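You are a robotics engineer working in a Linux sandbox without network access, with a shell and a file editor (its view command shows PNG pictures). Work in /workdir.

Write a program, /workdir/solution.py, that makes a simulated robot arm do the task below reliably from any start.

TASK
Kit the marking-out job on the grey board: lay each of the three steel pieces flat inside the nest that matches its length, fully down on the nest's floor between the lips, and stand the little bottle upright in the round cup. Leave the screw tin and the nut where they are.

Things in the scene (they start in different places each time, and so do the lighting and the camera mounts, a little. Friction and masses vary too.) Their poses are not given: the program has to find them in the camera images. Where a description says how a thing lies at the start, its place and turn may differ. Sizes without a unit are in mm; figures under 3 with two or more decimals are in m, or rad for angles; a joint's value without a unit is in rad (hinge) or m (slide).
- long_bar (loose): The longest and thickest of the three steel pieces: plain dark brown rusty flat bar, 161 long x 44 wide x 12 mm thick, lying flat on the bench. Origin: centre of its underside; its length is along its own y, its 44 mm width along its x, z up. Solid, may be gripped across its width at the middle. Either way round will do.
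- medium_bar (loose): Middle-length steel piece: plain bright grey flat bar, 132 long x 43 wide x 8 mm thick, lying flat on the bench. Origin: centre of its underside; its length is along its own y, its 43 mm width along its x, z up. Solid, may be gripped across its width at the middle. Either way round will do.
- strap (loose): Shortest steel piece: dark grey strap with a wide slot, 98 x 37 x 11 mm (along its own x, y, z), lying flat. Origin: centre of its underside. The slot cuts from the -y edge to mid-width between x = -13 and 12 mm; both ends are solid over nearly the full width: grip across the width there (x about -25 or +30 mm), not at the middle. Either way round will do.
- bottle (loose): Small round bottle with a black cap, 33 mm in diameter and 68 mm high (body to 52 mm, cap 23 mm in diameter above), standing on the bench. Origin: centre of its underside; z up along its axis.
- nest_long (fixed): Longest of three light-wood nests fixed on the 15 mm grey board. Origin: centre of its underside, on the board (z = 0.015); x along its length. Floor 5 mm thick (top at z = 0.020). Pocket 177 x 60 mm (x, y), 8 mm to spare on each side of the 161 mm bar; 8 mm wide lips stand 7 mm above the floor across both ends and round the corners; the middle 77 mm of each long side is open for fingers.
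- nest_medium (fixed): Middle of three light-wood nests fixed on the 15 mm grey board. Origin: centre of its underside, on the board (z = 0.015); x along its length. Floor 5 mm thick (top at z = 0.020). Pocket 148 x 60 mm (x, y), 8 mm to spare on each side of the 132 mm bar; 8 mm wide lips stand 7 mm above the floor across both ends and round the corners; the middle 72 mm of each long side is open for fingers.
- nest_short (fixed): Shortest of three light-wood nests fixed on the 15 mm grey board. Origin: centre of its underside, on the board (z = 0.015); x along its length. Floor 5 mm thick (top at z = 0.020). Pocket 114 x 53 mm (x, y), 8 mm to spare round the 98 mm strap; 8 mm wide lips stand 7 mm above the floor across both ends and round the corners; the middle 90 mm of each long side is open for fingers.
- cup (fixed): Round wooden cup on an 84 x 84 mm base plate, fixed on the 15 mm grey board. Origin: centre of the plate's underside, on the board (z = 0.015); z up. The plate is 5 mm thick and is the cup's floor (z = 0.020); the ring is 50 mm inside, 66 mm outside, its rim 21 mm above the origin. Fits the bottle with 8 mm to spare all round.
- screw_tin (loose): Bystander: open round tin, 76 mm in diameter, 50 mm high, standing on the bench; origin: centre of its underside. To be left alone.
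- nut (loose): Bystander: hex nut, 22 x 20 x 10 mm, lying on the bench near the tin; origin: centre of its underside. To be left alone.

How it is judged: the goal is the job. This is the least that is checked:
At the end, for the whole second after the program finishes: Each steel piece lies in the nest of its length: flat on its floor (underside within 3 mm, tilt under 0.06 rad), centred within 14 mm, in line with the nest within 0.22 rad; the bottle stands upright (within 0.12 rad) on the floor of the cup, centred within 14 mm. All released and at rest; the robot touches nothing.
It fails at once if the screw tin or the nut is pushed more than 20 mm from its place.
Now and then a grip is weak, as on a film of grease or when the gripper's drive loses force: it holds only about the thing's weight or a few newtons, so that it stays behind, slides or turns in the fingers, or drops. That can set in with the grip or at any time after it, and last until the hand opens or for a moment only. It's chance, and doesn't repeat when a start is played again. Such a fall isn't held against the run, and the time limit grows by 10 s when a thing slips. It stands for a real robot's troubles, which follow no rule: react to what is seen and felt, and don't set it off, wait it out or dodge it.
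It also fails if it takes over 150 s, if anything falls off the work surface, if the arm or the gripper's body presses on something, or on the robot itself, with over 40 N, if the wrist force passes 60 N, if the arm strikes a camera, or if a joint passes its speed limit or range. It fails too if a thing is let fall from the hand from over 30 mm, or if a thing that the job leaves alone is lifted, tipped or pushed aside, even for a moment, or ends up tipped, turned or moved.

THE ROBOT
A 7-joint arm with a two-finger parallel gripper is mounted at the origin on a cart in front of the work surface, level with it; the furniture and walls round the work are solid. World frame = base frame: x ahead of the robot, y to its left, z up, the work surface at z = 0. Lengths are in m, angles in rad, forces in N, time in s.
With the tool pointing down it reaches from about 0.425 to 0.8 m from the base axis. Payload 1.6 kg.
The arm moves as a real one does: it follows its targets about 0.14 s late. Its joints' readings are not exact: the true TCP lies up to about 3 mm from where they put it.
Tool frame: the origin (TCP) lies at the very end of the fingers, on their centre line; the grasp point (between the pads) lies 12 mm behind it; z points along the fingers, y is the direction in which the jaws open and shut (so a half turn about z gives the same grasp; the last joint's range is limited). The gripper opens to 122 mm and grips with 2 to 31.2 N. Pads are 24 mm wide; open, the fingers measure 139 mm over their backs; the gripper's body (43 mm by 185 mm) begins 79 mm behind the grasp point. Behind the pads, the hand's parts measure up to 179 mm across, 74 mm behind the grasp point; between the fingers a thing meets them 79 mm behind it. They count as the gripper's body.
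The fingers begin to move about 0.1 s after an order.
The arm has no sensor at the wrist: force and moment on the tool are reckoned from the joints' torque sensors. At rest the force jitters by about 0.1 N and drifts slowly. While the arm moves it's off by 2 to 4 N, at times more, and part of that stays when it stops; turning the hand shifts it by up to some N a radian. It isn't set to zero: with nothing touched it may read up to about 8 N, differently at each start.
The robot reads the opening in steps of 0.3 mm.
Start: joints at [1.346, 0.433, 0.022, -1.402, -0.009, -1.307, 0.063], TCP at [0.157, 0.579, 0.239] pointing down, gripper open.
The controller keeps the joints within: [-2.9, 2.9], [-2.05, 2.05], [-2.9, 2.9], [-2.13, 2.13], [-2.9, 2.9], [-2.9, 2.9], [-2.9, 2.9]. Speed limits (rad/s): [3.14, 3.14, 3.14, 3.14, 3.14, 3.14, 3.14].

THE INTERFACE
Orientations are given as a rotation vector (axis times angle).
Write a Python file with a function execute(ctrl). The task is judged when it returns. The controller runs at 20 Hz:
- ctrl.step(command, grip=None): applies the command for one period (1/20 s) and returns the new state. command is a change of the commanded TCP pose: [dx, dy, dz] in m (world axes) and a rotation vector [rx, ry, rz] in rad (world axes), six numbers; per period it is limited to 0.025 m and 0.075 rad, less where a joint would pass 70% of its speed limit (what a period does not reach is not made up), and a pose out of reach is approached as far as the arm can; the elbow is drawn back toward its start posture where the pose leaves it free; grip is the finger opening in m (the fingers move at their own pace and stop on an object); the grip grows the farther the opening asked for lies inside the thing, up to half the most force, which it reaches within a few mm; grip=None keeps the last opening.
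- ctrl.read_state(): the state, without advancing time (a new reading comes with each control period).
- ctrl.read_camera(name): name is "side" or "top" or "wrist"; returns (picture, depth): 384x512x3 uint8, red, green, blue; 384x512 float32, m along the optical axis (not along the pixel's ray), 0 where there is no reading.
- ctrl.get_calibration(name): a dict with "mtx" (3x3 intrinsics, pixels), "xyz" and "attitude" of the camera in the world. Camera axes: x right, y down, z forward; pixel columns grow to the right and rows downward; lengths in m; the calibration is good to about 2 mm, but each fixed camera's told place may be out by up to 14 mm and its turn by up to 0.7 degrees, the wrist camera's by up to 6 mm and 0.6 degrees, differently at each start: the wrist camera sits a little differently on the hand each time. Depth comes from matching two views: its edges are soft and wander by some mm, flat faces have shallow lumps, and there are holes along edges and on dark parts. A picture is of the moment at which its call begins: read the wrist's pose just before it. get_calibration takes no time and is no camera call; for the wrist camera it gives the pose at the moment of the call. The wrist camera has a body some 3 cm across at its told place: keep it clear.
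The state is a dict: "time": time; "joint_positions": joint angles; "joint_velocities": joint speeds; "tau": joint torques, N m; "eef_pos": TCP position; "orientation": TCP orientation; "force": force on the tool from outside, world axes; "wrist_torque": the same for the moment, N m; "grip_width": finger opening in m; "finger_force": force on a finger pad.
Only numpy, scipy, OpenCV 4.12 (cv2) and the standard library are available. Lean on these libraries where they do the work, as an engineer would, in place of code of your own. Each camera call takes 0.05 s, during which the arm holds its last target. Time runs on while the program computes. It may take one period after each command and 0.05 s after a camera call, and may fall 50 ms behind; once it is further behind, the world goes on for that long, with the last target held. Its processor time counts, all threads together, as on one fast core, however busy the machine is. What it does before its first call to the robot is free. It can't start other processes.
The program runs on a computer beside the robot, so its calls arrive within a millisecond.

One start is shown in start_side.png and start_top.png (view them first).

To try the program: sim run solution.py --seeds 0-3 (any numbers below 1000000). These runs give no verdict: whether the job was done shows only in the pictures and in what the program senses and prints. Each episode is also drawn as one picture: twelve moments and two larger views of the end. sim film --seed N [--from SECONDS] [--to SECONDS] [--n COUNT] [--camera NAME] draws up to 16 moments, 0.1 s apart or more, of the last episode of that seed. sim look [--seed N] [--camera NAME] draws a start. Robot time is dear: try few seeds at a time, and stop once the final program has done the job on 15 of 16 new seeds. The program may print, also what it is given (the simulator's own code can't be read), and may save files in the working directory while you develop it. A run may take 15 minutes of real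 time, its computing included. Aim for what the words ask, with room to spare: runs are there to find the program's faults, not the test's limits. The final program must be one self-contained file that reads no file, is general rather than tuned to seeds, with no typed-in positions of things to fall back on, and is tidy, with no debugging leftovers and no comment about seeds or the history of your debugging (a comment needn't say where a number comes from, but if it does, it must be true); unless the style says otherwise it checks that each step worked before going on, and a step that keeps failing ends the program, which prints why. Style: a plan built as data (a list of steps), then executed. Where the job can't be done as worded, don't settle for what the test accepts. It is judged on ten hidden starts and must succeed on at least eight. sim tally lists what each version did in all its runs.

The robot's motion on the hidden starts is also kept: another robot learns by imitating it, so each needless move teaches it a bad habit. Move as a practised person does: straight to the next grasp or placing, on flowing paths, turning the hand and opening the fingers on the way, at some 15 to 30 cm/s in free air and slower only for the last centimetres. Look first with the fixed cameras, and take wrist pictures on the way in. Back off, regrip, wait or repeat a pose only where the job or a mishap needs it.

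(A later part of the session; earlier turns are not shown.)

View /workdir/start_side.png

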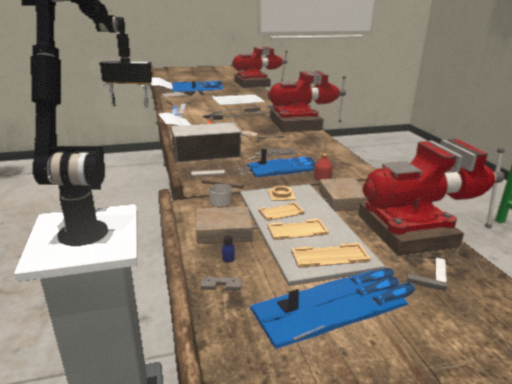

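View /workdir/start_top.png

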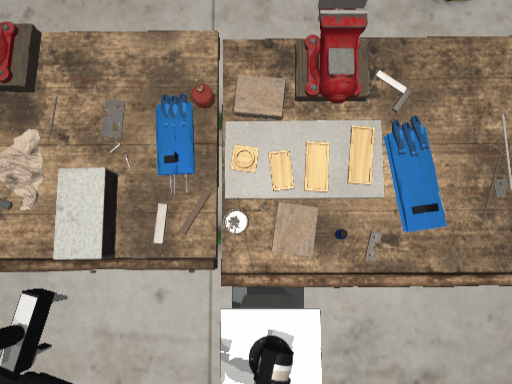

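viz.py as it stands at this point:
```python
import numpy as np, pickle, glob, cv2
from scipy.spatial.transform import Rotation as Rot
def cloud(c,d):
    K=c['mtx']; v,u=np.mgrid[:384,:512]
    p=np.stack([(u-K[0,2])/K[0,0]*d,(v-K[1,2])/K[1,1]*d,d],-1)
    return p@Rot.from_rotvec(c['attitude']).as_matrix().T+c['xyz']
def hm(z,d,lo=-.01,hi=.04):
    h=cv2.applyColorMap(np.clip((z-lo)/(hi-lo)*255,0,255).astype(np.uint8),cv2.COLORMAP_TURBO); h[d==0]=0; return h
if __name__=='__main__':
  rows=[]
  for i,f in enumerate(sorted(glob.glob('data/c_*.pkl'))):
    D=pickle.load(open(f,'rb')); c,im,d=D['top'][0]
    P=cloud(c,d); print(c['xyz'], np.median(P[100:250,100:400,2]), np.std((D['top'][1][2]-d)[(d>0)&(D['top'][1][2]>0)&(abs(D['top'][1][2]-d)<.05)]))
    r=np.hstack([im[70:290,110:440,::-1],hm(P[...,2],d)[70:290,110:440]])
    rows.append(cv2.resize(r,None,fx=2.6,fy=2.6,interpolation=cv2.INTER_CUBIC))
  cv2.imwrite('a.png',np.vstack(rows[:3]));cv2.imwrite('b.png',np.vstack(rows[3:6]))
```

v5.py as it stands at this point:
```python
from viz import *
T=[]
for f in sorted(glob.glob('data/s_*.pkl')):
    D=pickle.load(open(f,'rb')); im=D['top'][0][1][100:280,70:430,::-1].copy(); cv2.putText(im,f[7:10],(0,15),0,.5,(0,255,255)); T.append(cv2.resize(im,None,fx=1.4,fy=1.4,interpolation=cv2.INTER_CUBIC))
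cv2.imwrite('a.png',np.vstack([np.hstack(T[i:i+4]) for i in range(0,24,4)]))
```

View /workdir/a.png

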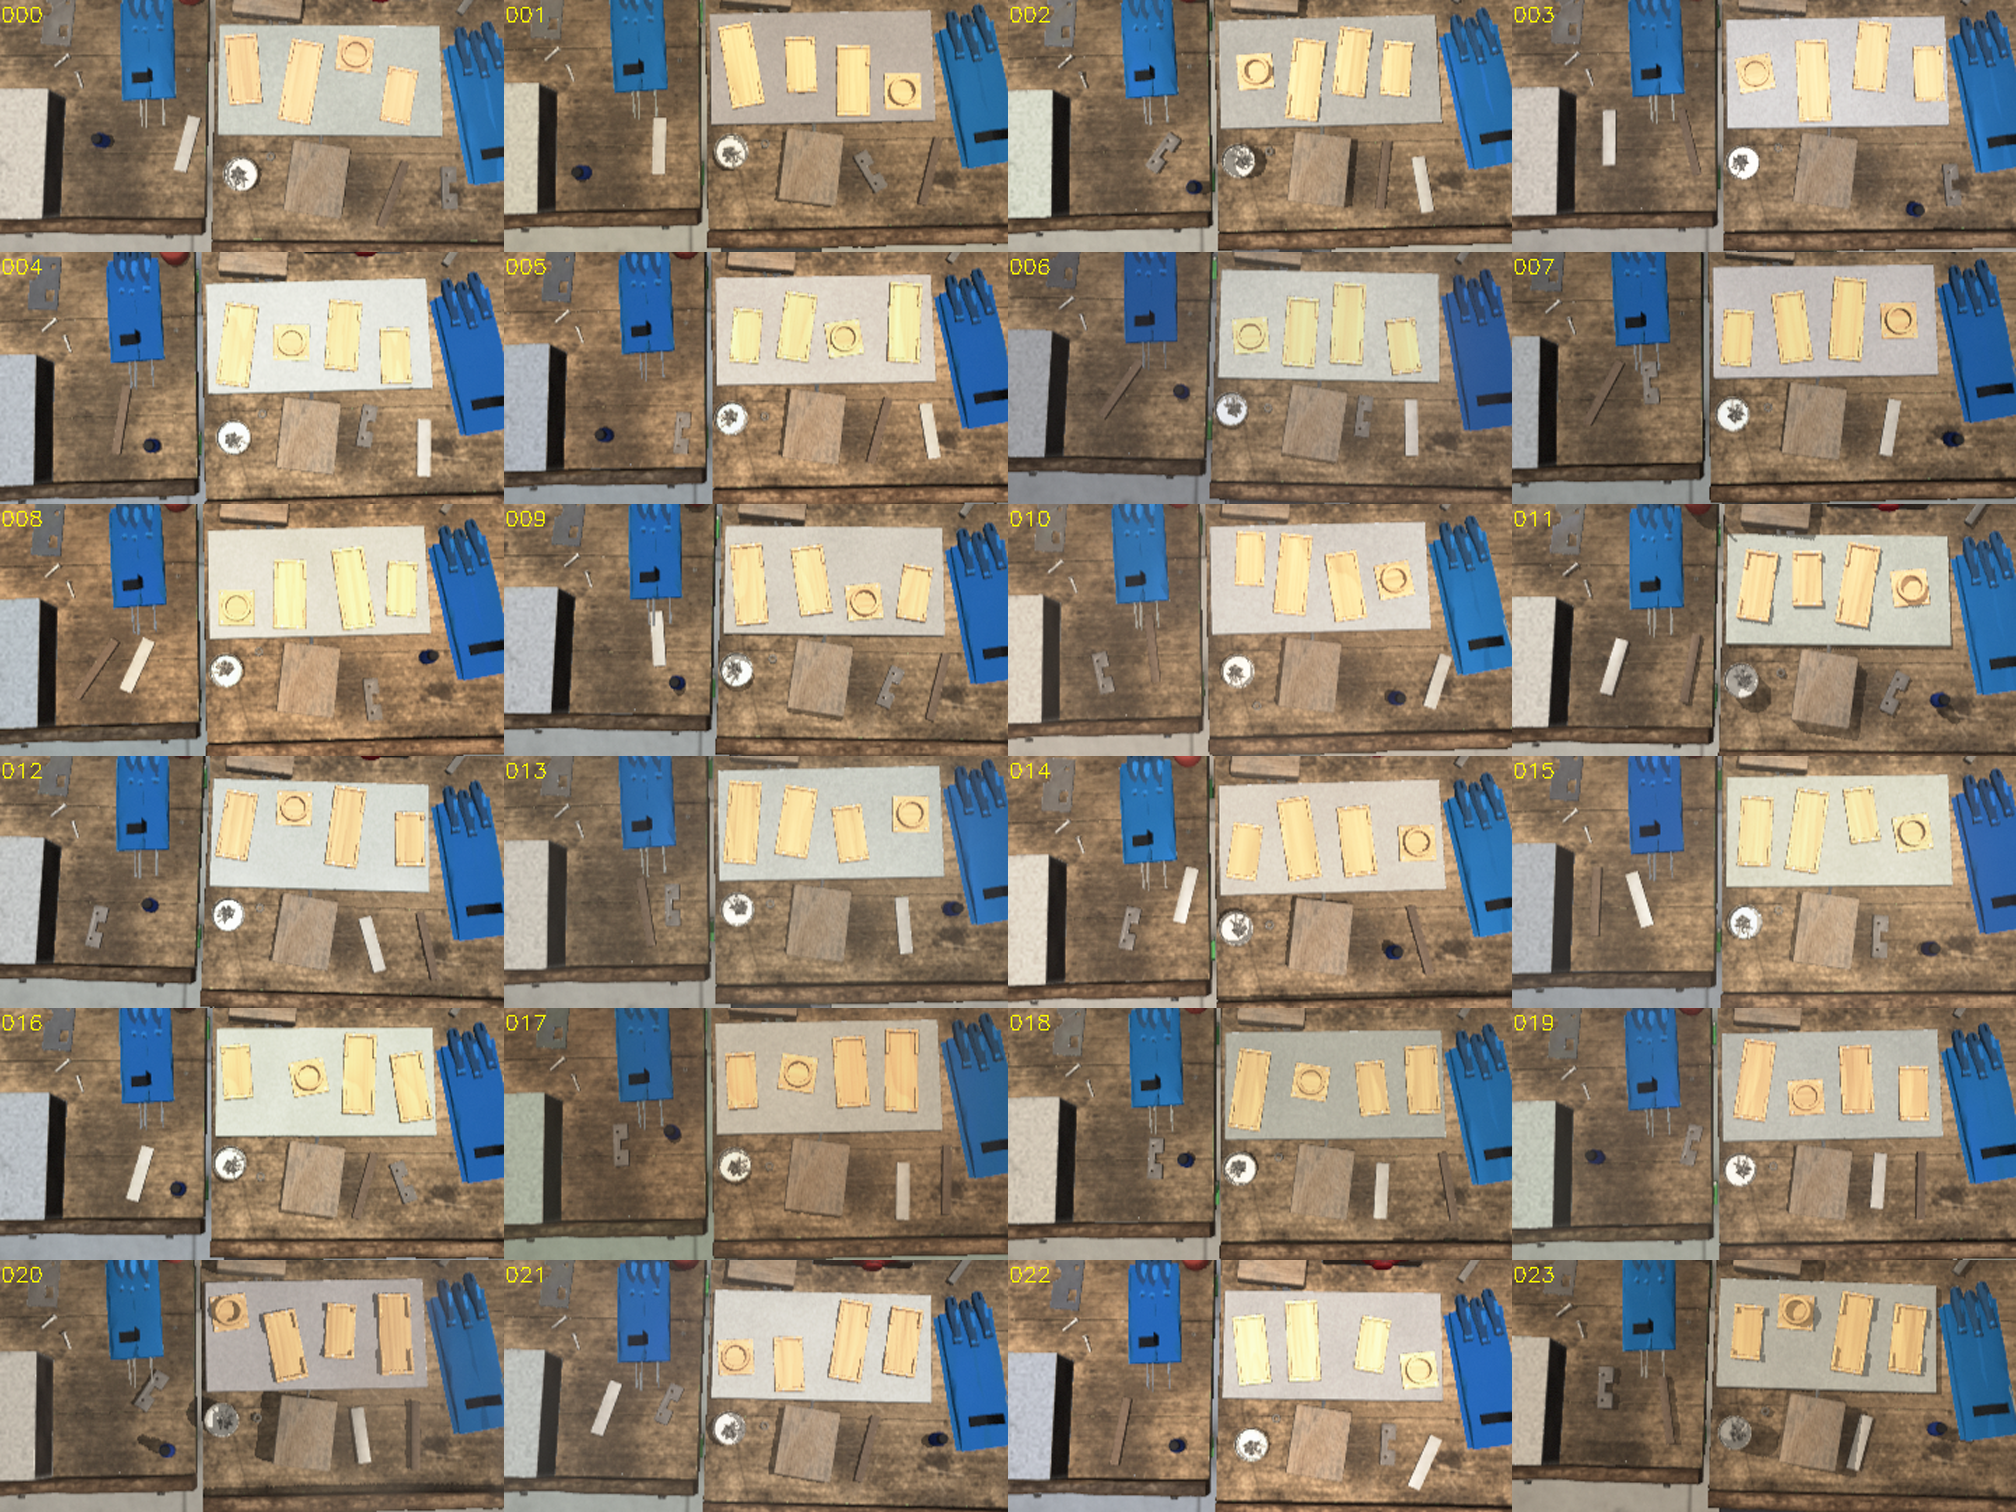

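```bash
cd /workdir; cat > p1.py <<'E'
"""Kit the marking-out job: three steel pieces into their nests, the bottle into its cup.

The top camera surveys the bench once.  From that a plan is built as a list of pick and
place steps.  Each step is one flowing move, corrected on the way in by wrist pictures.
"""
import itertools
from dataclasses import dataclass, field

import cv2
import numpy as np
from scipy.optimize import minimize
from scipy.spatial.transform import Rotation

cv2.setNumThreads(1)

# ---------------------------------------------------------------- the robot and the job

DT = 0.05
START_TARGET = (0.157, 0.579, 0.239)    # the arm's target when the program begins
REACH = (0.425, 0.80)
PAD_HALF = 0.012                        # half the width of a pad
FINGER = 0.009                          # thickness of a finger at the pad
BOARD, FLOOR = 0.015, 0.020             # heights of the board and of the nests' floors
LIP_WIDTH = 0.008
TIN_RADIUS, TIN_HEIGHT = 0.038, 0.050
CAP, BODY_HEIGHT = 0.023, 0.052         # the bottle's cap diameter and shoulder height


@dataclass(eq=False)
class Nest:
    name: str
    length: float                       # of the pocket
    width: float
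    gap: float = 0.0                    # open middle of the long sides; 0 for the round cup
    rim: float = 0.007                  # height of the lips above the floor
    pose: np.ndarray = None             # centre of the floor, x along the length


@dataclass(eq=False)
class Thing:
    name: str
    length: float
    width: float
    height: float
    nest: Nest
    grip_offsets: tuple = (0.0,)        # where along its length it may be gripped
    slot: float = 0.0
    round: bool = False
    pose: np.ndarray = None             # centre of the underside, x along the length


def make_things():
    # The bars' widths are as measured across their faces; they are less than the listed ones.
    return [
        Thing("long bar", 0.161, 0.021, 0.012, Nest("long nest", 0.177, 0.060, 0.077)),
        Thing("medium bar", 0.131, 0.031, 0.008, Nest("medium nest", 0.148, 0.060, 0.072)),
        Thing("strap", 0.098, 0.035, 0.011, Nest("short nest", 0.114, 0.053, 0.090),
              grip_offsets=(-0.025, 0.025), slot=0.025),
        Thing("bottle", 0.033, 0.033, 0.068, Nest("cup", 0.050, 0.050, rim=0.016), round=True),
    ]


class Failure(Exception):
    """The job cannot go on."""


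# ---------------------------------------------------------------- poses (4x4 matrices)

def pose_of(position=(0, 0, 0), yaw=0.0, pitch=0.0, roll=0.0):
    pose = np.eye(4)
    pose[:3, :3] = Rotation.from_euler("ZYX", (yaw, pitch, roll)).as_matrix()
    pose[:3, 3] = position
    return pose


def pose_from_rotvec(position, rotvec):
    pose = pose_of(position)
    pose[:3, :3] = Rotation.from_rotvec(rotvec).as_matrix()
    return pose


def apply(pose, points):
    return points @ pose[:3, :3].T + pose[:3, 3]


def yaw_of(pose):
    return np.arctan2(pose[1, 0], pose[0, 0])


def tilt_of(pose):
    return np.arccos(np.clip(pose[2, 2], -1, 1))


def wrap(angle, period=2 * np.pi):
    return (angle + period / 2) % period - period / 2


def turned_onto(pose, normal):
    """The pose, turned the shortest way so that its z axis is the normal."""
    turned = pose.copy()
    turned[:3, :3] = Rotation.align_vectors([normal], [pose[:3, 2]])[0].as_matrix() @ pose[:3, :3]
    return turned


def fit_plane(points, tolerances):
    """Coefficients of z = a x + b y + c, dropping outliers at each tolerance in turn."""
    design = np.c_[points[:, :2], np.ones(len(points))]
    plane = np.linalg.lstsq(design, points[:, 2], rcond=None)[0]
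    for tolerance in tolerances:
        near = np.abs(design @ plane - points[:, 2]) < tolerance
        if near.sum() >= 10:
            plane = np.linalg.lstsq(design[near], points[near, 2], rcond=None)[0]
    return plane


def normal_of(plane):
    normal = np.array([-plane[0], -plane[1], 1.0])
    return normal / np.linalg.norm(normal)


# ---------------------------------------------------------------- pictures

class View:
    """A colour and depth picture with the camera's pose; points without a reading are NaN."""

    def __init__(self, picture, depth, mtx, camera):
        self.picture, self.mtx, self.camera = picture, mtx, camera
        self.depth = np.where(depth > 0, depth, np.float32("nan"))
        u = ((np.arange(depth.shape[1]) - mtx[0, 2]) / mtx[0, 0]).astype(np.float32)
        v = ((np.arange(depth.shape[0]) - mtx[1, 2]) / mtx[1, 1]).astype(np.float32)
        self.local = cv2.merge([self.depth * u, self.depth * v[:, None], self.depth])

    def points(self, frame=np.eye(4), stride=1):
        """The point behind each pixel, in the given frame."""
        local = np.ascontiguousarray(self.local[::stride, ::stride])
        return cv2.transform(local, (np.linalg.inv(frame) @ self.camera)[:3])

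    def rectify(self, image, frame, half, cell):
        """The image as it falls on the frame's xy plane: columns along x, rows along y."""
        nx, ny = (int(round(h / cell)) for h in half)
        grid = np.array([[cell, 0, -nx * cell], [0, cell, -ny * cell], [0, 0, 0], [0, 0, 1]])
        homography = self.mtx @ (np.linalg.inv(self.camera) @ frame @ grid)[:3]
        return cv2.warpPerspective(image, homography, (2 * nx + 1, 2 * ny + 1),
                                   flags=cv2.INTER_LINEAR | cv2.WARP_INVERSE_MAP)


def blobs(mask, least=1):
    count, labels, stats, _ = cv2.connectedComponentsWithStats(mask.astype(np.uint8), connectivity=4)
    return [labels == i for i in range(1, count) if stats[i, cv2.CC_STAT_AREA] >= least]


def disc(radius):
    return cv2.getStructuringElement(cv2.MORPH_ELLIPSE, (2 * radius + 1,) * 2)


def grid_xy(half, cell, angle=0.0):
    """Coordinates of a centred grid's cells, in axes turned by the angle."""
    nx, ny = (int(round(h / cell)) for h in half)
    x, y = np.meshgrid(np.arange(-nx, nx + 1, dtype=np.float32) * cell,
                       np.arange(-ny, ny + 1, dtype=np.float32) * cell)
    c, s = float(np.cos(angle)), float(np.sin(angle))
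    return c * x + s * y, c * y - s * x


def box(x, y, length, width):
    """Signed distance (negative inside) from a centred rectangle."""
    return np.maximum(np.abs(x) - length / 2, np.abs(y) - width / 2)


# ---------------------------------------------------------------- survey with the top camera

class Survey:
    """Finds everything roughly, in a map of the bench in front of the robot."""

    CELL, CENTRE, HALF = 0.003, np.array([0.54, 0.0]), (0.33, 0.75)

    def __init__(self, ctrl):
        calibration = ctrl.get_calibration("top")
        pictures, depths = zip(*(ctrl.read_camera("top") for _ in range(4)))
        readings = np.count_nonzero(depths, axis=0).astype(np.float32)
        view = View(np.mean(pictures, axis=0, dtype=np.float32), np.sum(depths, axis=0) / np.maximum(readings, 1),
                    calibration["mtx"], pose_from_rotvec(calibration["xyz"], calibration["attitude"]))
        self.view = self.levelled(view)
        self.cloud = view.points()
        self.z = np.nan_to_num(self.cloud[..., 2])
        x, y = grid_xy(self.HALF, self.CELL)
        self.xy = np.dstack([x, y]) + self.CENTRE
        radius = np.linalg.norm(self.xy, axis=2)
        self.reachable = (radius > REACH[0] - 0.05) & (radius < REACH[1])

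    @staticmethod
    def levelled(view):
        """Corrects the camera's tilt and height so that the bench lies at z = 0."""
        points = view.points(stride=3).reshape(-1, 3)
        points = points[(np.abs(points[:, 2]) < 0.04) & (np.hypot(points[:, 0], points[:, 1]) < 1.1)]
        points = points[points[:, 2] < np.percentile(points[:, 2], 90)]
        plane = fit_plane(points, (0.010, 0.007, 0.005, 0.004, 0.004, 0.004))
        normal = normal_of(plane)
        view.camera[:3, :3] = turned_onto(np.eye(4), normal)[:3, :3].T @ view.camera[:3, :3]
        view.camera[2, 3] = normal @ (view.camera[:3, 3] - (0, 0, plane[2]))
        return view

    def layer(self, z):
        """Maps of height and colour that are true to place for faces at height z."""
        frame = pose_of((*self.CENTRE, z))
        return (self.view.rectify(image, frame, self.HALF, self.CELL) for image in (self.z, self.view.picture))

    def find_nests(self, nests):
        """The nests are the yellow patches on the board, told apart by their lengths."""
        height, colour = self.layer(FLOOR + 0.004)
        height = cv2.GaussianBlur(height, (0, 0), 1.5)
        yellow = (colour[..., 1] - colour[..., 2]) / (colour[..., 1] + colour[..., 2] + 1)
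        raised = (height > BOARD - 0.006) & (height < 0.036) & (colour[..., 2] < 1.3 * colour[..., 0])
        board = max(blobs(cv2.morphologyEx(raised.astype(np.uint8), cv2.MORPH_OPEN, disc(6))), key=np.sum)
        board = cv2.morphologyEx(board.astype(np.uint8), cv2.MORPH_CLOSE, disc(8)) > 0
        level = np.clip(yellow * 800 + 50, 0, 255).astype(np.uint8)
        threshold = cv2.threshold(level[board], 0, 1, cv2.THRESH_OTSU)[0]
        wood = cv2.morphologyEx((board & (level > threshold)).astype(np.uint8), cv2.MORPH_OPEN, disc(3))
        found = []
        for patch in sorted(blobs(wood, 300), key=np.sum)[-len(nests):]:
            centre, (a, b), angle = cv2.minAreaRect(self.xy[patch].astype(np.float32))
            yaw = wrap(np.radians(angle if a > b else angle + 90), np.pi)
            found.append((max(a, b), pose_of((*centre, FLOOR), yaw)))
        if len(found) < len(nests):
            raise Failure("the top camera does not show all the nests")
        for nest, (length, pose) in zip(sorted(nests, key=lambda n: n.length), sorted(found, key=lambda f: f[0])):
            if nest.gap and abs(length - nest.length - 2 * LIP_WIDTH) > 0.02:
                raise Failure(f"nothing on the board has the length of the {nest.name}")
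            nest.pose = pose

    def find_pieces(self, pieces):
        """Each piece is a low, evenly coloured rectangle of known size, with bench round it."""
        height, colour = self.layer(0.010)
        smooth = cv2.GaussianBlur(height, (0, 0), 1.0)
        tall = cv2.dilate(((smooth > 0.022) | (smooth < -0.010)).astype(np.uint8), disc(2)) > 0
        grey = np.log(colour.mean(axis=2) + 5)
        height = np.where(tall, 0, np.clip(height, -0.008, 0.018)).astype(np.float32)
        layers = np.dstack([height, height ** 2, grey, grey ** 2])
        rows, cols = height.shape
        side = int(np.hypot(rows, cols)) // 2
        best = {piece: [] for piece in pieces}
        for degrees in range(-90, 90, 5):
            turn = cv2.getRotationMatrix2D((cols // 2, rows // 2), degrees, 1.0)
            shift = np.abs(turn[:, :2]) @ (cols, rows)
            turn[:, 2] += shift / 2 - (cols // 2, rows // 2)
        return layers
E
cat > t1.py <<'E'
import pickle,glob,time,cv2,numpy as np
from p1 import *
from viz import hm
class C:
    def __init__(s,f): s.D=pickle.load(open(f,'rb')); s.i=0
    def get_calibration(s,n): return s.D[n][0][0]
    def read_camera(s,n): s.i+=1; return s.D[n][s.i%len(s.D[n])][1:]
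    def read_state(s): return s.D['state']
if __name__=='__main__':
  T=[]
  for f in sorted(glob.glob('data/s_*.pkl')):
    c=C(f);t=time.time();S=Survey(c);th=make_things();S.find_nests([t.nest for t in th]);t=time.time()-t
    print(f,round(t,3),[np.r_[x.nest.pose[:2,3],yaw_of(x.nest.pose)].round(2).tolist() for x in th])
    h,col=S.layer(.01); T.append(np.rot90(np.flipud(hm(h,h*0+1,-.005,.03)),1)[::1,::-1][60:,70:430][:, ::-1])
  cv2.imwrite('a.png',cv2.resize(np.vstack([np.hstack(T[i:i+4]) for i in range(0,24,4)]),None,fx=1.4,fy=1.4))
E
python3 t1.py
```

View /workdir/a.png

```text
data/s_000.pkl 0.194 [[0.64, -0.05, -0.18], [0.67, 0.09, 0.07], [0.61, -0.27, -0.19], [0.7, -0.17, -0.14]]
data/s_001.pkl 0.098 [[0.64, 0.08, 0.16], [0.59, -0.18, -0.04], [0.63, -0.06, 0.0], [0.57, -0.29, 0.0]]
data/s_002.pkl 0.038 [[0.62, -0.06, -0.15], [0.66, -0.17, -0.17], [0.64, -0.28, -0.13], [0.64, 0.06, -1.57]]
data/s_003.pkl 0.042 [[0.62, -0.06, 0.02], [0.68, -0.2, -0.13], [0.63, -0.33, 0.0], [0.64, 0.08, -1.41]]
data/s_004.pkl 0.074 [[0.62, 0.08, -0.15], [0.63, -0.17, -0.13], [0.57, -0.29, -0.03], [0.61, -0.05, -0.1]]
data/s_005.pkl 0.034 [[0.65, -0.31, -0.09], [0.64, -0.05, -0.17], [0.62, 0.07, -0.13], [0.61, -0.16, 0.12]]
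data/s_006.pkl 0.034 [[0.64, -0.15, -0.04], [0.61, -0.04, -0.06], [0.58, -0.28, 0.12], [0.6, 0.08, 0.0]]
data/s_007.pkl 0.035 [[0.63, -0.17, -0.09], [0.61, -0.04, 0.12], [0.59, 0.09, -0.06], [0.62, -0.28, -1.57]]
data/s_008.pkl 0.036 [[0.62, -0.2, 0.1], [0.61, -0.05, -0.04], [0.61, -0.31, -0.1], [0.58, 0.07, 0.0]]
data/s_009.pkl 0.035 [[0.63, 0.09, 0.1], [0.64, -0.05, 0.15], [0.61, -0.3, -0.16], [0.59, -0.18, -1.46]]
data/s_010.pkl 0.035 [[0.65, -0.06, -0.13], [0.61, -0.18, 0.12], [0.69, 0.04, -0.07], [0.62, -0.3, 0.17]]
data/s_011.pkl 0.034 [[0.64, -0.16, -0.17], [0.63, 0.07, -0.12], [0.65, -0.04, 0.0], [0.63, -0.28, -1.46]]
data/s_012.pkl 0.038 [[0.65, -0.17, -0.12], [0.65, 0.09, -0.15], [0.62, -0.33, 0.0], [0.69, -0.05, 0.0]]
data/s_013.pkl 0.039 [[0.64, 0.09, -0.09], [0.64, -0.03, -0.18], [0.61, -0.15, 0.12], [0.65, -0.3, -1.57]]
data/s_014.pkl 0.03 [[0.63, -0.02, 0.14], [0.62, -0.16, 0.09], [0.6, 0.1, -0.14], [0.61, -0.29, -1.57]]
data/s_015.pkl 0.04 [[0.64, -0.04, -0.16], [0.64, 0.08, -0.05], [0.68, -0.17, 0.12], [0.64, -0.28, 0.17]]
data/s_016.pkl 0.031 [[0.64, -0.19, -0.06], [0.61, -0.32, 0.12], [0.65, 0.1, 0.06], [0.63, -0.07, -1.41]]
data/s_017.pkl 0.032 [[0.64, -0.28, -0.05], [0.64, -0.16, 0.03], [0.62, 0.09, 0.0], [0.63, -0.04, -0.18]]
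data/s_018.pkl 0.027 [[0.63, 0.09, -0.15], [0.65, -0.32, 0.03], [0.63, -0.2, 0.09], [0.65, -0.06, 1.37]]
data/s_019.pkl 0.034 [[0.66, 0.08, -0.15], [0.65, -0.16, 0.02], [0.62, -0.3, 0.0], [0.61, -0.04, -1.57]]
data/s_020.pkl 0.031 [[0.63, -0.3, 0.02], [0.61, -0.04, 0.18], [0.64, -0.17, -0.08], [0.69, 0.09, 0.1]]
data/s_021.pkl 0.03 [[0.65, -0.18, -0.15], [0.65, -0.3, -0.14], [0.59, -0.03, 0.06], [0.6, 0.09, 0.0]]
data/s_022.pkl 0.032 [[0.64, -0.05, 0.05], [0.61, 0.07, 0.11], [0.63, -0.21, -0.17], [0.57, -0.32, -1.46]]
data/s_023.pkl 0.032 [[0.64, -0.18, -0.15], [0.62, -0.31, -0.11], [0.63, 0.07, -0.07], [0.68, -0.05, -0.09]]
```

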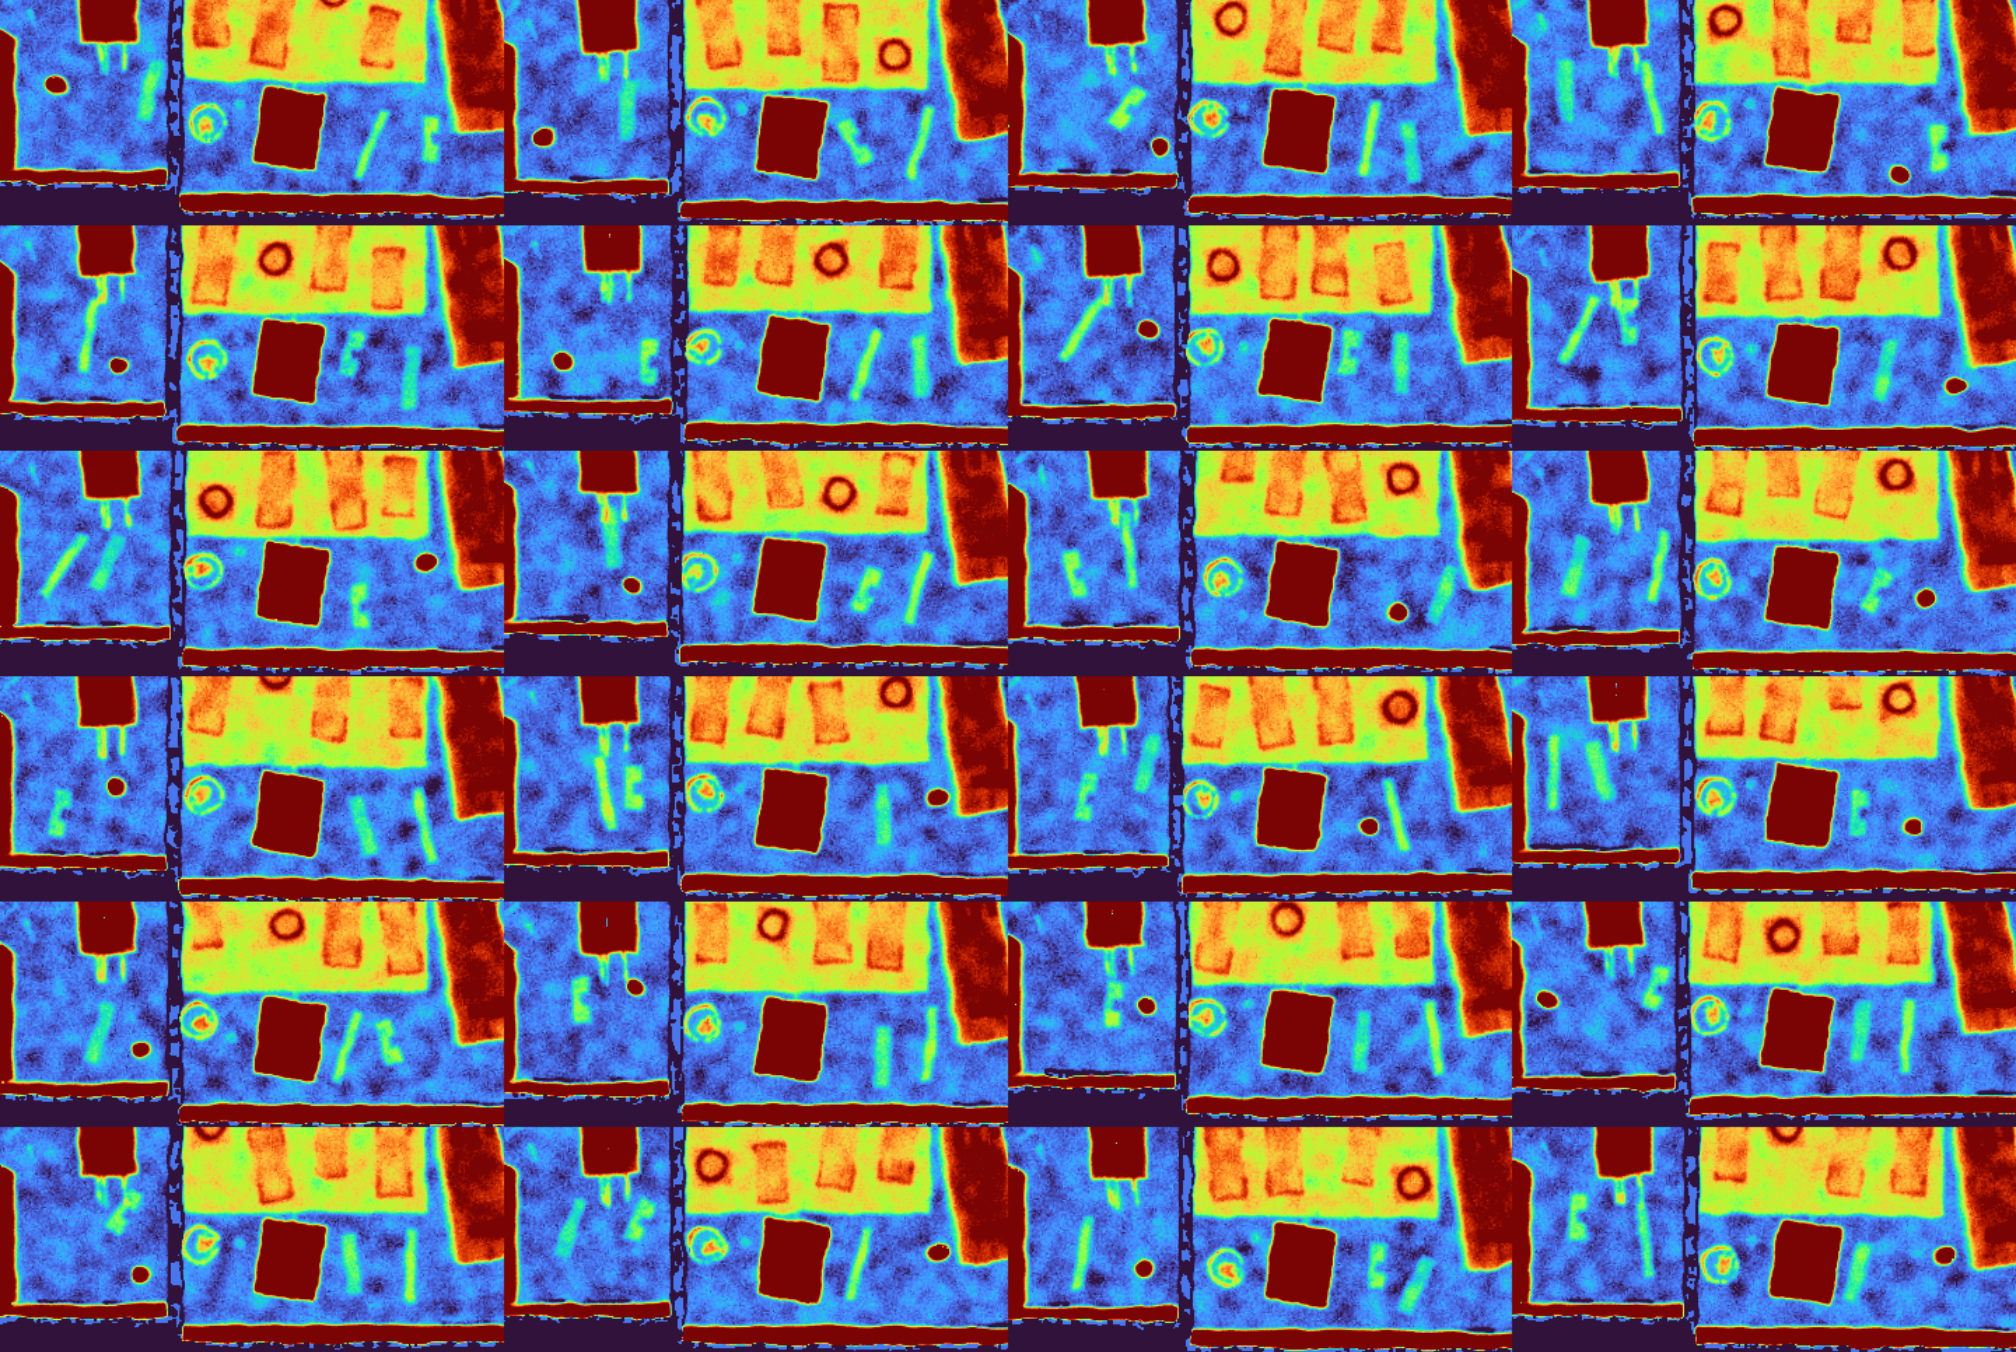

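```bash
cd /workdir; python3 - <<'E'
s=open('p1.py').read()
s=s[:s.index('    def find_pieces')]
s=s.replace("from scipy.optimize import minimize\n","").replace("dataclass, field","dataclass")
s=s.replace("flags=cv2.INTER_LINEAR | cv2.WARP_INVERSE_MAP)","flags=cv2.INTER_LINEAR | cv2.WARP_INVERSE_MAP, borderValue=outside)").replace("def rectify(self, image, frame, half, cell):","def rectify(self, image, frame, half, cell, outside=0.0):")
s+='''    def find_bottle(self):
        """The bottle is a small dark peak with bench round it."""
        height, colour = self.layer(0.055)
        found = []
        for patch in blobs((cv2.GaussianBlur(height, (0, 0), 0.8) > 0.040) & self.reachable, 12):
            if patch.sum() * self.CELL ** 2 < 0.0025 and np.percentile(height[patch], 90) < 0.085:
                centre = self.xy[patch].mean(axis=0)
                distance = np.linalg.norm(self.xy - centre, axis=2)
                if np.median(height[(distance > 0.03) & (distance < 0.045)]) < 0.012:
                    found.append((colour[patch].mean(), tuple(centre)))
        if not found:
            raise Failure("the top camera does not show the bottle")
        return pose_of((*min(found)[1], 0.0))

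    def find_low_things(self, pieces):
        """Matches the outlines of the tin and the pieces to what stands a little above the bench.

        Sets the pieces' poses and returns the place of the tin."""
        height, colour = self.layer(0.010)
        smooth = cv2.GaussianBlur(height, (0, 0), 1.0)
        height = np.clip(height, -0.004, 0.012)
        broad = cv2.morphologyEx((smooth > 0.008).astype(np.uint8), cv2.MORPH_OPEN, disc(18))
        tall = cv2.morphologyEx((smooth > 0.032).astype(np.uint8), cv2.MORPH_OPEN, disc(2))
        height[cv2.dilate(broad | tall, disc(3)) > 0] = 0

        def scores(image, distance):
            inside, ring = distance < 0, (distance > 0.003) & (distance < 0.012)
            kernel = (inside / inside.sum() - ring / ring.sum()).astype(np.float32)
            return cv2.filter2D(image, -1, kernel, borderType=cv2.BORDER_CONSTANT) * self.reachable

        score = scores(height, np.hypot(*grid_xy((0.051, 0.051), self.CELL)) - TIN_RADIUS)
        tin = self.xy[np.unravel_index(score.argmax(), score.shape)]
        height[np.linalg.norm(self.xy - tin, axis=2) < TIN_RADIUS + 0.006] = 0

        angles = np.radians(np.arange(-90, 90, 6))
        candidates = []
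        for piece in pieces:
            image = np.minimum(height / piece.height, 1.0)
            half = (piece.length / 2 + 0.015,) * 2
            stack = np.array([scores(image, box(*grid_xy(half, self.CELL, angle), piece.length, piece.width))
                              for angle in angles])
            score, peaks = stack.max(axis=0), []
            for _ in range(len(pieces) + 2):
                cell = np.unravel_index(score.argmax(), score.shape)
                pose = pose_of((*self.xy[cell], 0.0), angles[stack[:, cell[0], cell[1]].argmax()])
                x, y = np.moveaxis((self.xy - self.xy[cell]) @ pose[:2, :2], 2, 0)
                covered = box(x, y, piece.length, piece.width) < 0
                shade = np.log(np.median(colour[covered].mean(axis=1)) / np.median(colour[self.reachable].mean(axis=1)))
                bonus = 0.3 * np.clip(shade, 0, 0.5) * (1 if piece.bright else -1)
                peaks.append((score[cell] + bonus, pose, set(np.flatnonzero(covered))))
                score[box(x, y, piece.length + 0.02, piece.width + 0.02) < 0] = -1
            candidates.append(peaks)
        apart = [choice for choice in itertools.product(*candidates)
                 if all(len(a[2] & b[2]) < 20 for a, b in itertools.combinations(choice, 2))]
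        for piece, (score, pose, _) in zip(pieces, max(apart, key=lambda choice: sum(c[0] for c in choice))):
            if score < 0.35:
                raise Failure(f"the top camera does not show the {piece.name}")
            piece.pose = pose
        self.dbg=[[round(float(p[0]),2) for p in c] for c in candidates]
        return tin
'''
s=s.replace("    round: bool = False\n","    bright: bool = False\n    round: bool = False\n").replace('0.060, 0.072)),','0.060, 0.072), bright=True),')
open('p1.py','w').write(s)
E
cat > t2.py <<'E'
from t1 import *
T=[]
for f in sorted(glob.glob('data/s_*.pkl')):
    c=C(f);t=time.time();S=Survey(c);th=make_things();S.find_nests([t.nest for t in th]);th[3].pose=S.find_bottle();tin=S.find_low_things(th[:3]);t=time.time()-t
    print(f[7:10],round(t,2),[np.r_[x.pose[:2,3],yaw_of(x.pose)].round(2).tolist() for x in th],S.dbg)
    h,col=S.layer(.01); im=cv2.resize(col[...,::-1].astype('u1'),None,fx=2,fy=2)
    def px(p): return tuple(((np.array(p[:2])-S.xy[0,0])/S.CELL*2).astype(int))
    for x,cl in zip(th,[(0,0,255),(0,255,0),(255,0,0),(255,0,255)]):
      for o in (x,x.nest):
        cv2.polylines(im,[np.array([px(apply(o.pose,np.array([a*o.length/2,b*o.width/2,0]))) for a,b in((1,1),(1,-1),(-1,-1),(-1,1))])],True,cl,2)
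    cv2.circle(im,px(tin),25,(0,255,255),2)
    T.append(cv2.resize(im[::-1,::-1].transpose(1,0,2)[60:400,130:830],(500,243),interpolation=cv2.INTER_AREA))
cv2.imwrite('a.png',np.vstack([np.hstack(T[i:i+4]) for i in range(0,24,4)]))
E
python3 t2.py
```

View /workdir/a.png

```text
000 3.67 [[0.38, -0.25, -0.42], [0.5, 0.22, -0.21], [0.39, -0.38, 0.0], [0.51, 0.41, 0.0]] [[0.7, 0.28, 0.39, 0.32, 0.27], [0.91, 0.69, 0.65, 0.42, 0.38], [0.72, 0.44, 0.48, 0.44, 0.29]]
001 3.05 [[0.39, -0.35, -0.31], [0.45, 0.27, 0.0], [0.39, -0.21, 0.52], [0.4, 0.44, 0.0]] [[0.72, 0.42, 0.26, 0.4, 0.3], [0.74, 0.72, 0.86, 0.51, 0.43], [0.66, 0.57, 0.38, 0.5, 0.4]]
002 2.38 [[0.4, -0.24, -0.21], [0.37, -0.32, 0.1], [0.46, 0.28, -0.63], [0.38, 0.21, 0.0]] [[0.76, 0.28, 0.34, 0.35, 0.29], [0.9, 0.74, 0.64, 0.41, 0.41], [0.72, 0.62, 0.54, 0.31, 0.36]]
003 2.77 [[0.48, 0.24, 0.21], [0.5, 0.42, 0.0], [0.37, -0.38, 0.0], [0.32, -0.28, 0.0]] [[0.67, 0.4, 0.25, 0.32, 0.3], [0.94, 0.7, 0.69, 0.54, 0.41], [0.69, 0.44, 0.52, 0.52, 0.21]]
004 2.25 [[0.46, 0.35, -0.1], [0.36, -0.34, -0.1], [0.42, -0.22, -0.31], [0.39, 0.28, 0.0]] [[0.65, 0.27, 0.42, 0.37, 0.35], [0.94, 0.67, 0.68, 0.61, 0.42], [0.57, 0.59, 0.39, 0.49, 0.4]]
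005 2.47 [[0.39, -0.24, -0.31], [0.39, -0.35, 0.1], [0.4, 0.23, 0.0], [0.4, 0.4, 0.0]] [[0.73, 0.32, 0.34, 0.27, 0.26], [0.95, 0.72, 0.68, 0.44, 0.41], [0.61, 0.44, 0.56, 0.54, 0.34]]
006 2.27 [[0.47, 0.38, -0.52], [0.4, -0.3, 0.0], [0.42, -0.19, -0.1], [0.47, 0.23, 0.0]] [[0.69, 0.31, 0.38, 0.32, 0.31], [1.04, 0.79, 0.63, 0.6, 0.37], [0.54, 0.59, 0.62, 0.6, 0.2]]
007 2.56 [[0.47, 0.39, -0.42], [0.38, -0.26, -0.21], [0.41, 0.09, 0.42], [0.35, -0.4, 0.0]] [[0.75, 0.29, 0.36, 0.32, 0.28], [0.81, 0.89, 0.5, 0.46, 0.43], [0.61, 0.53, 0.36, 0.42, 0.37]]
008 2.71 [[0.45, 0.4, -0.63], [0.45, 0.31, -0.42], [0.36, -0.23, 0.1], [0.45, -0.36, 0.0]] [[0.74, 0.23, 0.32, 0.32, 0.31], [0.8, 0.88, 0.56, 0.42, 0.4], [0.58, 0.59, 0.56, 0.37, 0.36]]
009 2.84 [[0.4, -0.35, -0.31], [0.5, 0.31, 0.31], [0.39, -0.24, -0.42], [0.4, 0.26, 0.0]] [[0.73, 0.44, 0.37, 0.27, 0.25], [0.74, 0.69, 0.6, 0.61, 0.41], [0.69, 0.64, 0.61, 0.54, 0.29]]
010 2.5 [[0.48, 0.28, 0.1], [0.38, -0.39, -0.42], [0.43, 0.4, 0.21], [0.35, -0.29, 0.0]] [[0.57, 0.27, 0.41, 0.38, 0.35], [0.91, 0.69, 0.68, 0.59, 0.39], [0.68, 0.55, 0.39, 0.51, 0.32]]
011 3.14 [[0.44, 0.23, -0.21], [0.44, 0.4, -0.21], [0.39, -0.24, -0.42], [0.37, -0.34, 0.0]] [[0.74, 0.23, 0.31, 0.31, 0.3], [0.74, 0.85, 0.59, 0.5, 0.48], [0.57, 0.56, 0.53, 0.37, 0.42]]
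012 2.41 [[0.37, -0.37, 0.21], [0.37, -0.24, 0.31], [0.4, 0.41, -0.21], [0.45, 0.28, 0.0]] [[0.76, 0.27, 0.37, 0.31, 0.33], [0.79, 0.92, 0.67, 0.48, 0.47], [0.61, 0.57, 0.55, 0.36, 0.46]]
013 1.89 [[0.44, 0.32, 0.21], [0.4, -0.27, 0.0], [0.45, 0.26, 0.0], [0.43, -0.38, 0.0]] [[0.68, 0.47, 0.29, 0.4, 0.32], [0.75, 0.9, 0.65, 0.58, 0.48], [0.67, 0.67, 0.55, 0.4, 0.43]]
014 2.99 [[0.4, -0.29, 0.21], [0.5, 0.24, -0.21], [0.43, 0.37, -0.21], [0.37, -0.23, 0.0]] [[0.78, 0.43, 0.27, 0.33, 0.3], [0.81, 0.95, 0.64, 0.52, 0.45], [0.62, 0.61, 0.56, 0.38, 0.38]]
015 2.99 [[0.49, 0.45, 0.0], [0.49, 0.35, 0.31], [0.4, -0.2, -0.1], [0.37, -0.31, 0.0]] [[0.7, 0.27, 0.35, 0.31, 0.29], [0.92, 0.74, 0.56, 0.52, 0.43], [0.6, 0.43, 0.56, 0.52, 0.36]]
016 2.38 [[0.38, -0.2, -0.31], [0.41, 0.32, -0.31], [0.39, -0.29, 0.31], [0.37, 0.23, 0.0]] [[0.72, 0.27, 0.38, 0.32, 0.32], [0.88, 0.67, 0.62, 0.49, 0.44], [0.65, 0.52, 0.36, 0.49, 0.37]]
017 2.2 [[0.39, -0.38, -0.1], [0.36, -0.27, 0.0], [0.48, 0.38, 0.0], [0.5, 0.25, 0.0]] [[0.72, 0.32, 0.39, 0.27, 0.24], [1.02, 0.71, 0.69, 0.43, 0.39], [0.73, 0.49, 0.58, 0.55, 0.28]]
018 2.99 [[0.4, -0.38, 0.1], [0.39, -0.22, -0.1], [0.31, 0.46, -1.57], [0.46, 0.23, 0.0]] [[0.79, 0.5, 0.45, 0.28, 0.3], [0.93, 0.77, 0.63, 0.62, 0.5], [0.64, 0.6, 0.61, 0.59, 0.36]]
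019 1.87 [[0.4, -0.31, -0.1], [0.41, -0.21, -0.1], [0.51, 0.23, -0.31], [0.48, 0.45, 0.0]] [[0.73, 0.25, 0.34, 0.28, 0.26], [0.92, 0.71, 0.66, 0.4, 0.43], [0.68, 0.61, 0.55, 0.38, 0.32]]
020 1.74 [[0.39, -0.34, 0.0], [0.4, -0.22, 0.1], [0.51, 0.27, -0.63], [0.38, 0.23, 0.0]] [[0.74, 0.36, 0.41, 0.3, 0.3], [0.97, 0.7, 0.54, 0.52, 0.43], [0.6, 0.47, 0.58, 0.56, 0.37]]
021 2.26 [[0.4, -0.22, -0.31], [0.47, 0.4, -0.31], [0.49, 0.25, -0.42], [0.42, -0.38, 0.0]] [[0.72, 0.27, 0.34, 0.33, 0.28], [0.74, 0.88, 0.6, 0.48, 0.41], [0.63, 0.58, 0.55, 0.34, 0.4]]
022 2.45 [[0.42, 0.38, -0.21], [0.35, -0.34, -0.42], [0.39, -0.25, 0.0], [0.39, 0.24, 0.0]] [[0.71, 0.26, 0.35, 0.31, 0.29], [1.03, 0.77, 0.69, 0.48, 0.42], [0.66, 0.46, 0.59, 0.57, 0.41]]
023 2.43 [[0.45, 0.25, 0.1], [0.38, -0.2, -0.21], [0.5, 0.4, -0.1], [0.41, -0.38, 0.0]] [[0.68, 0.36, 0.42, 0.39, 0.32], [0.91, 0.73, 0.67, 0.52, 0.41], [0.65, 0.52, 0.51, 0.48, 0.33]]
```

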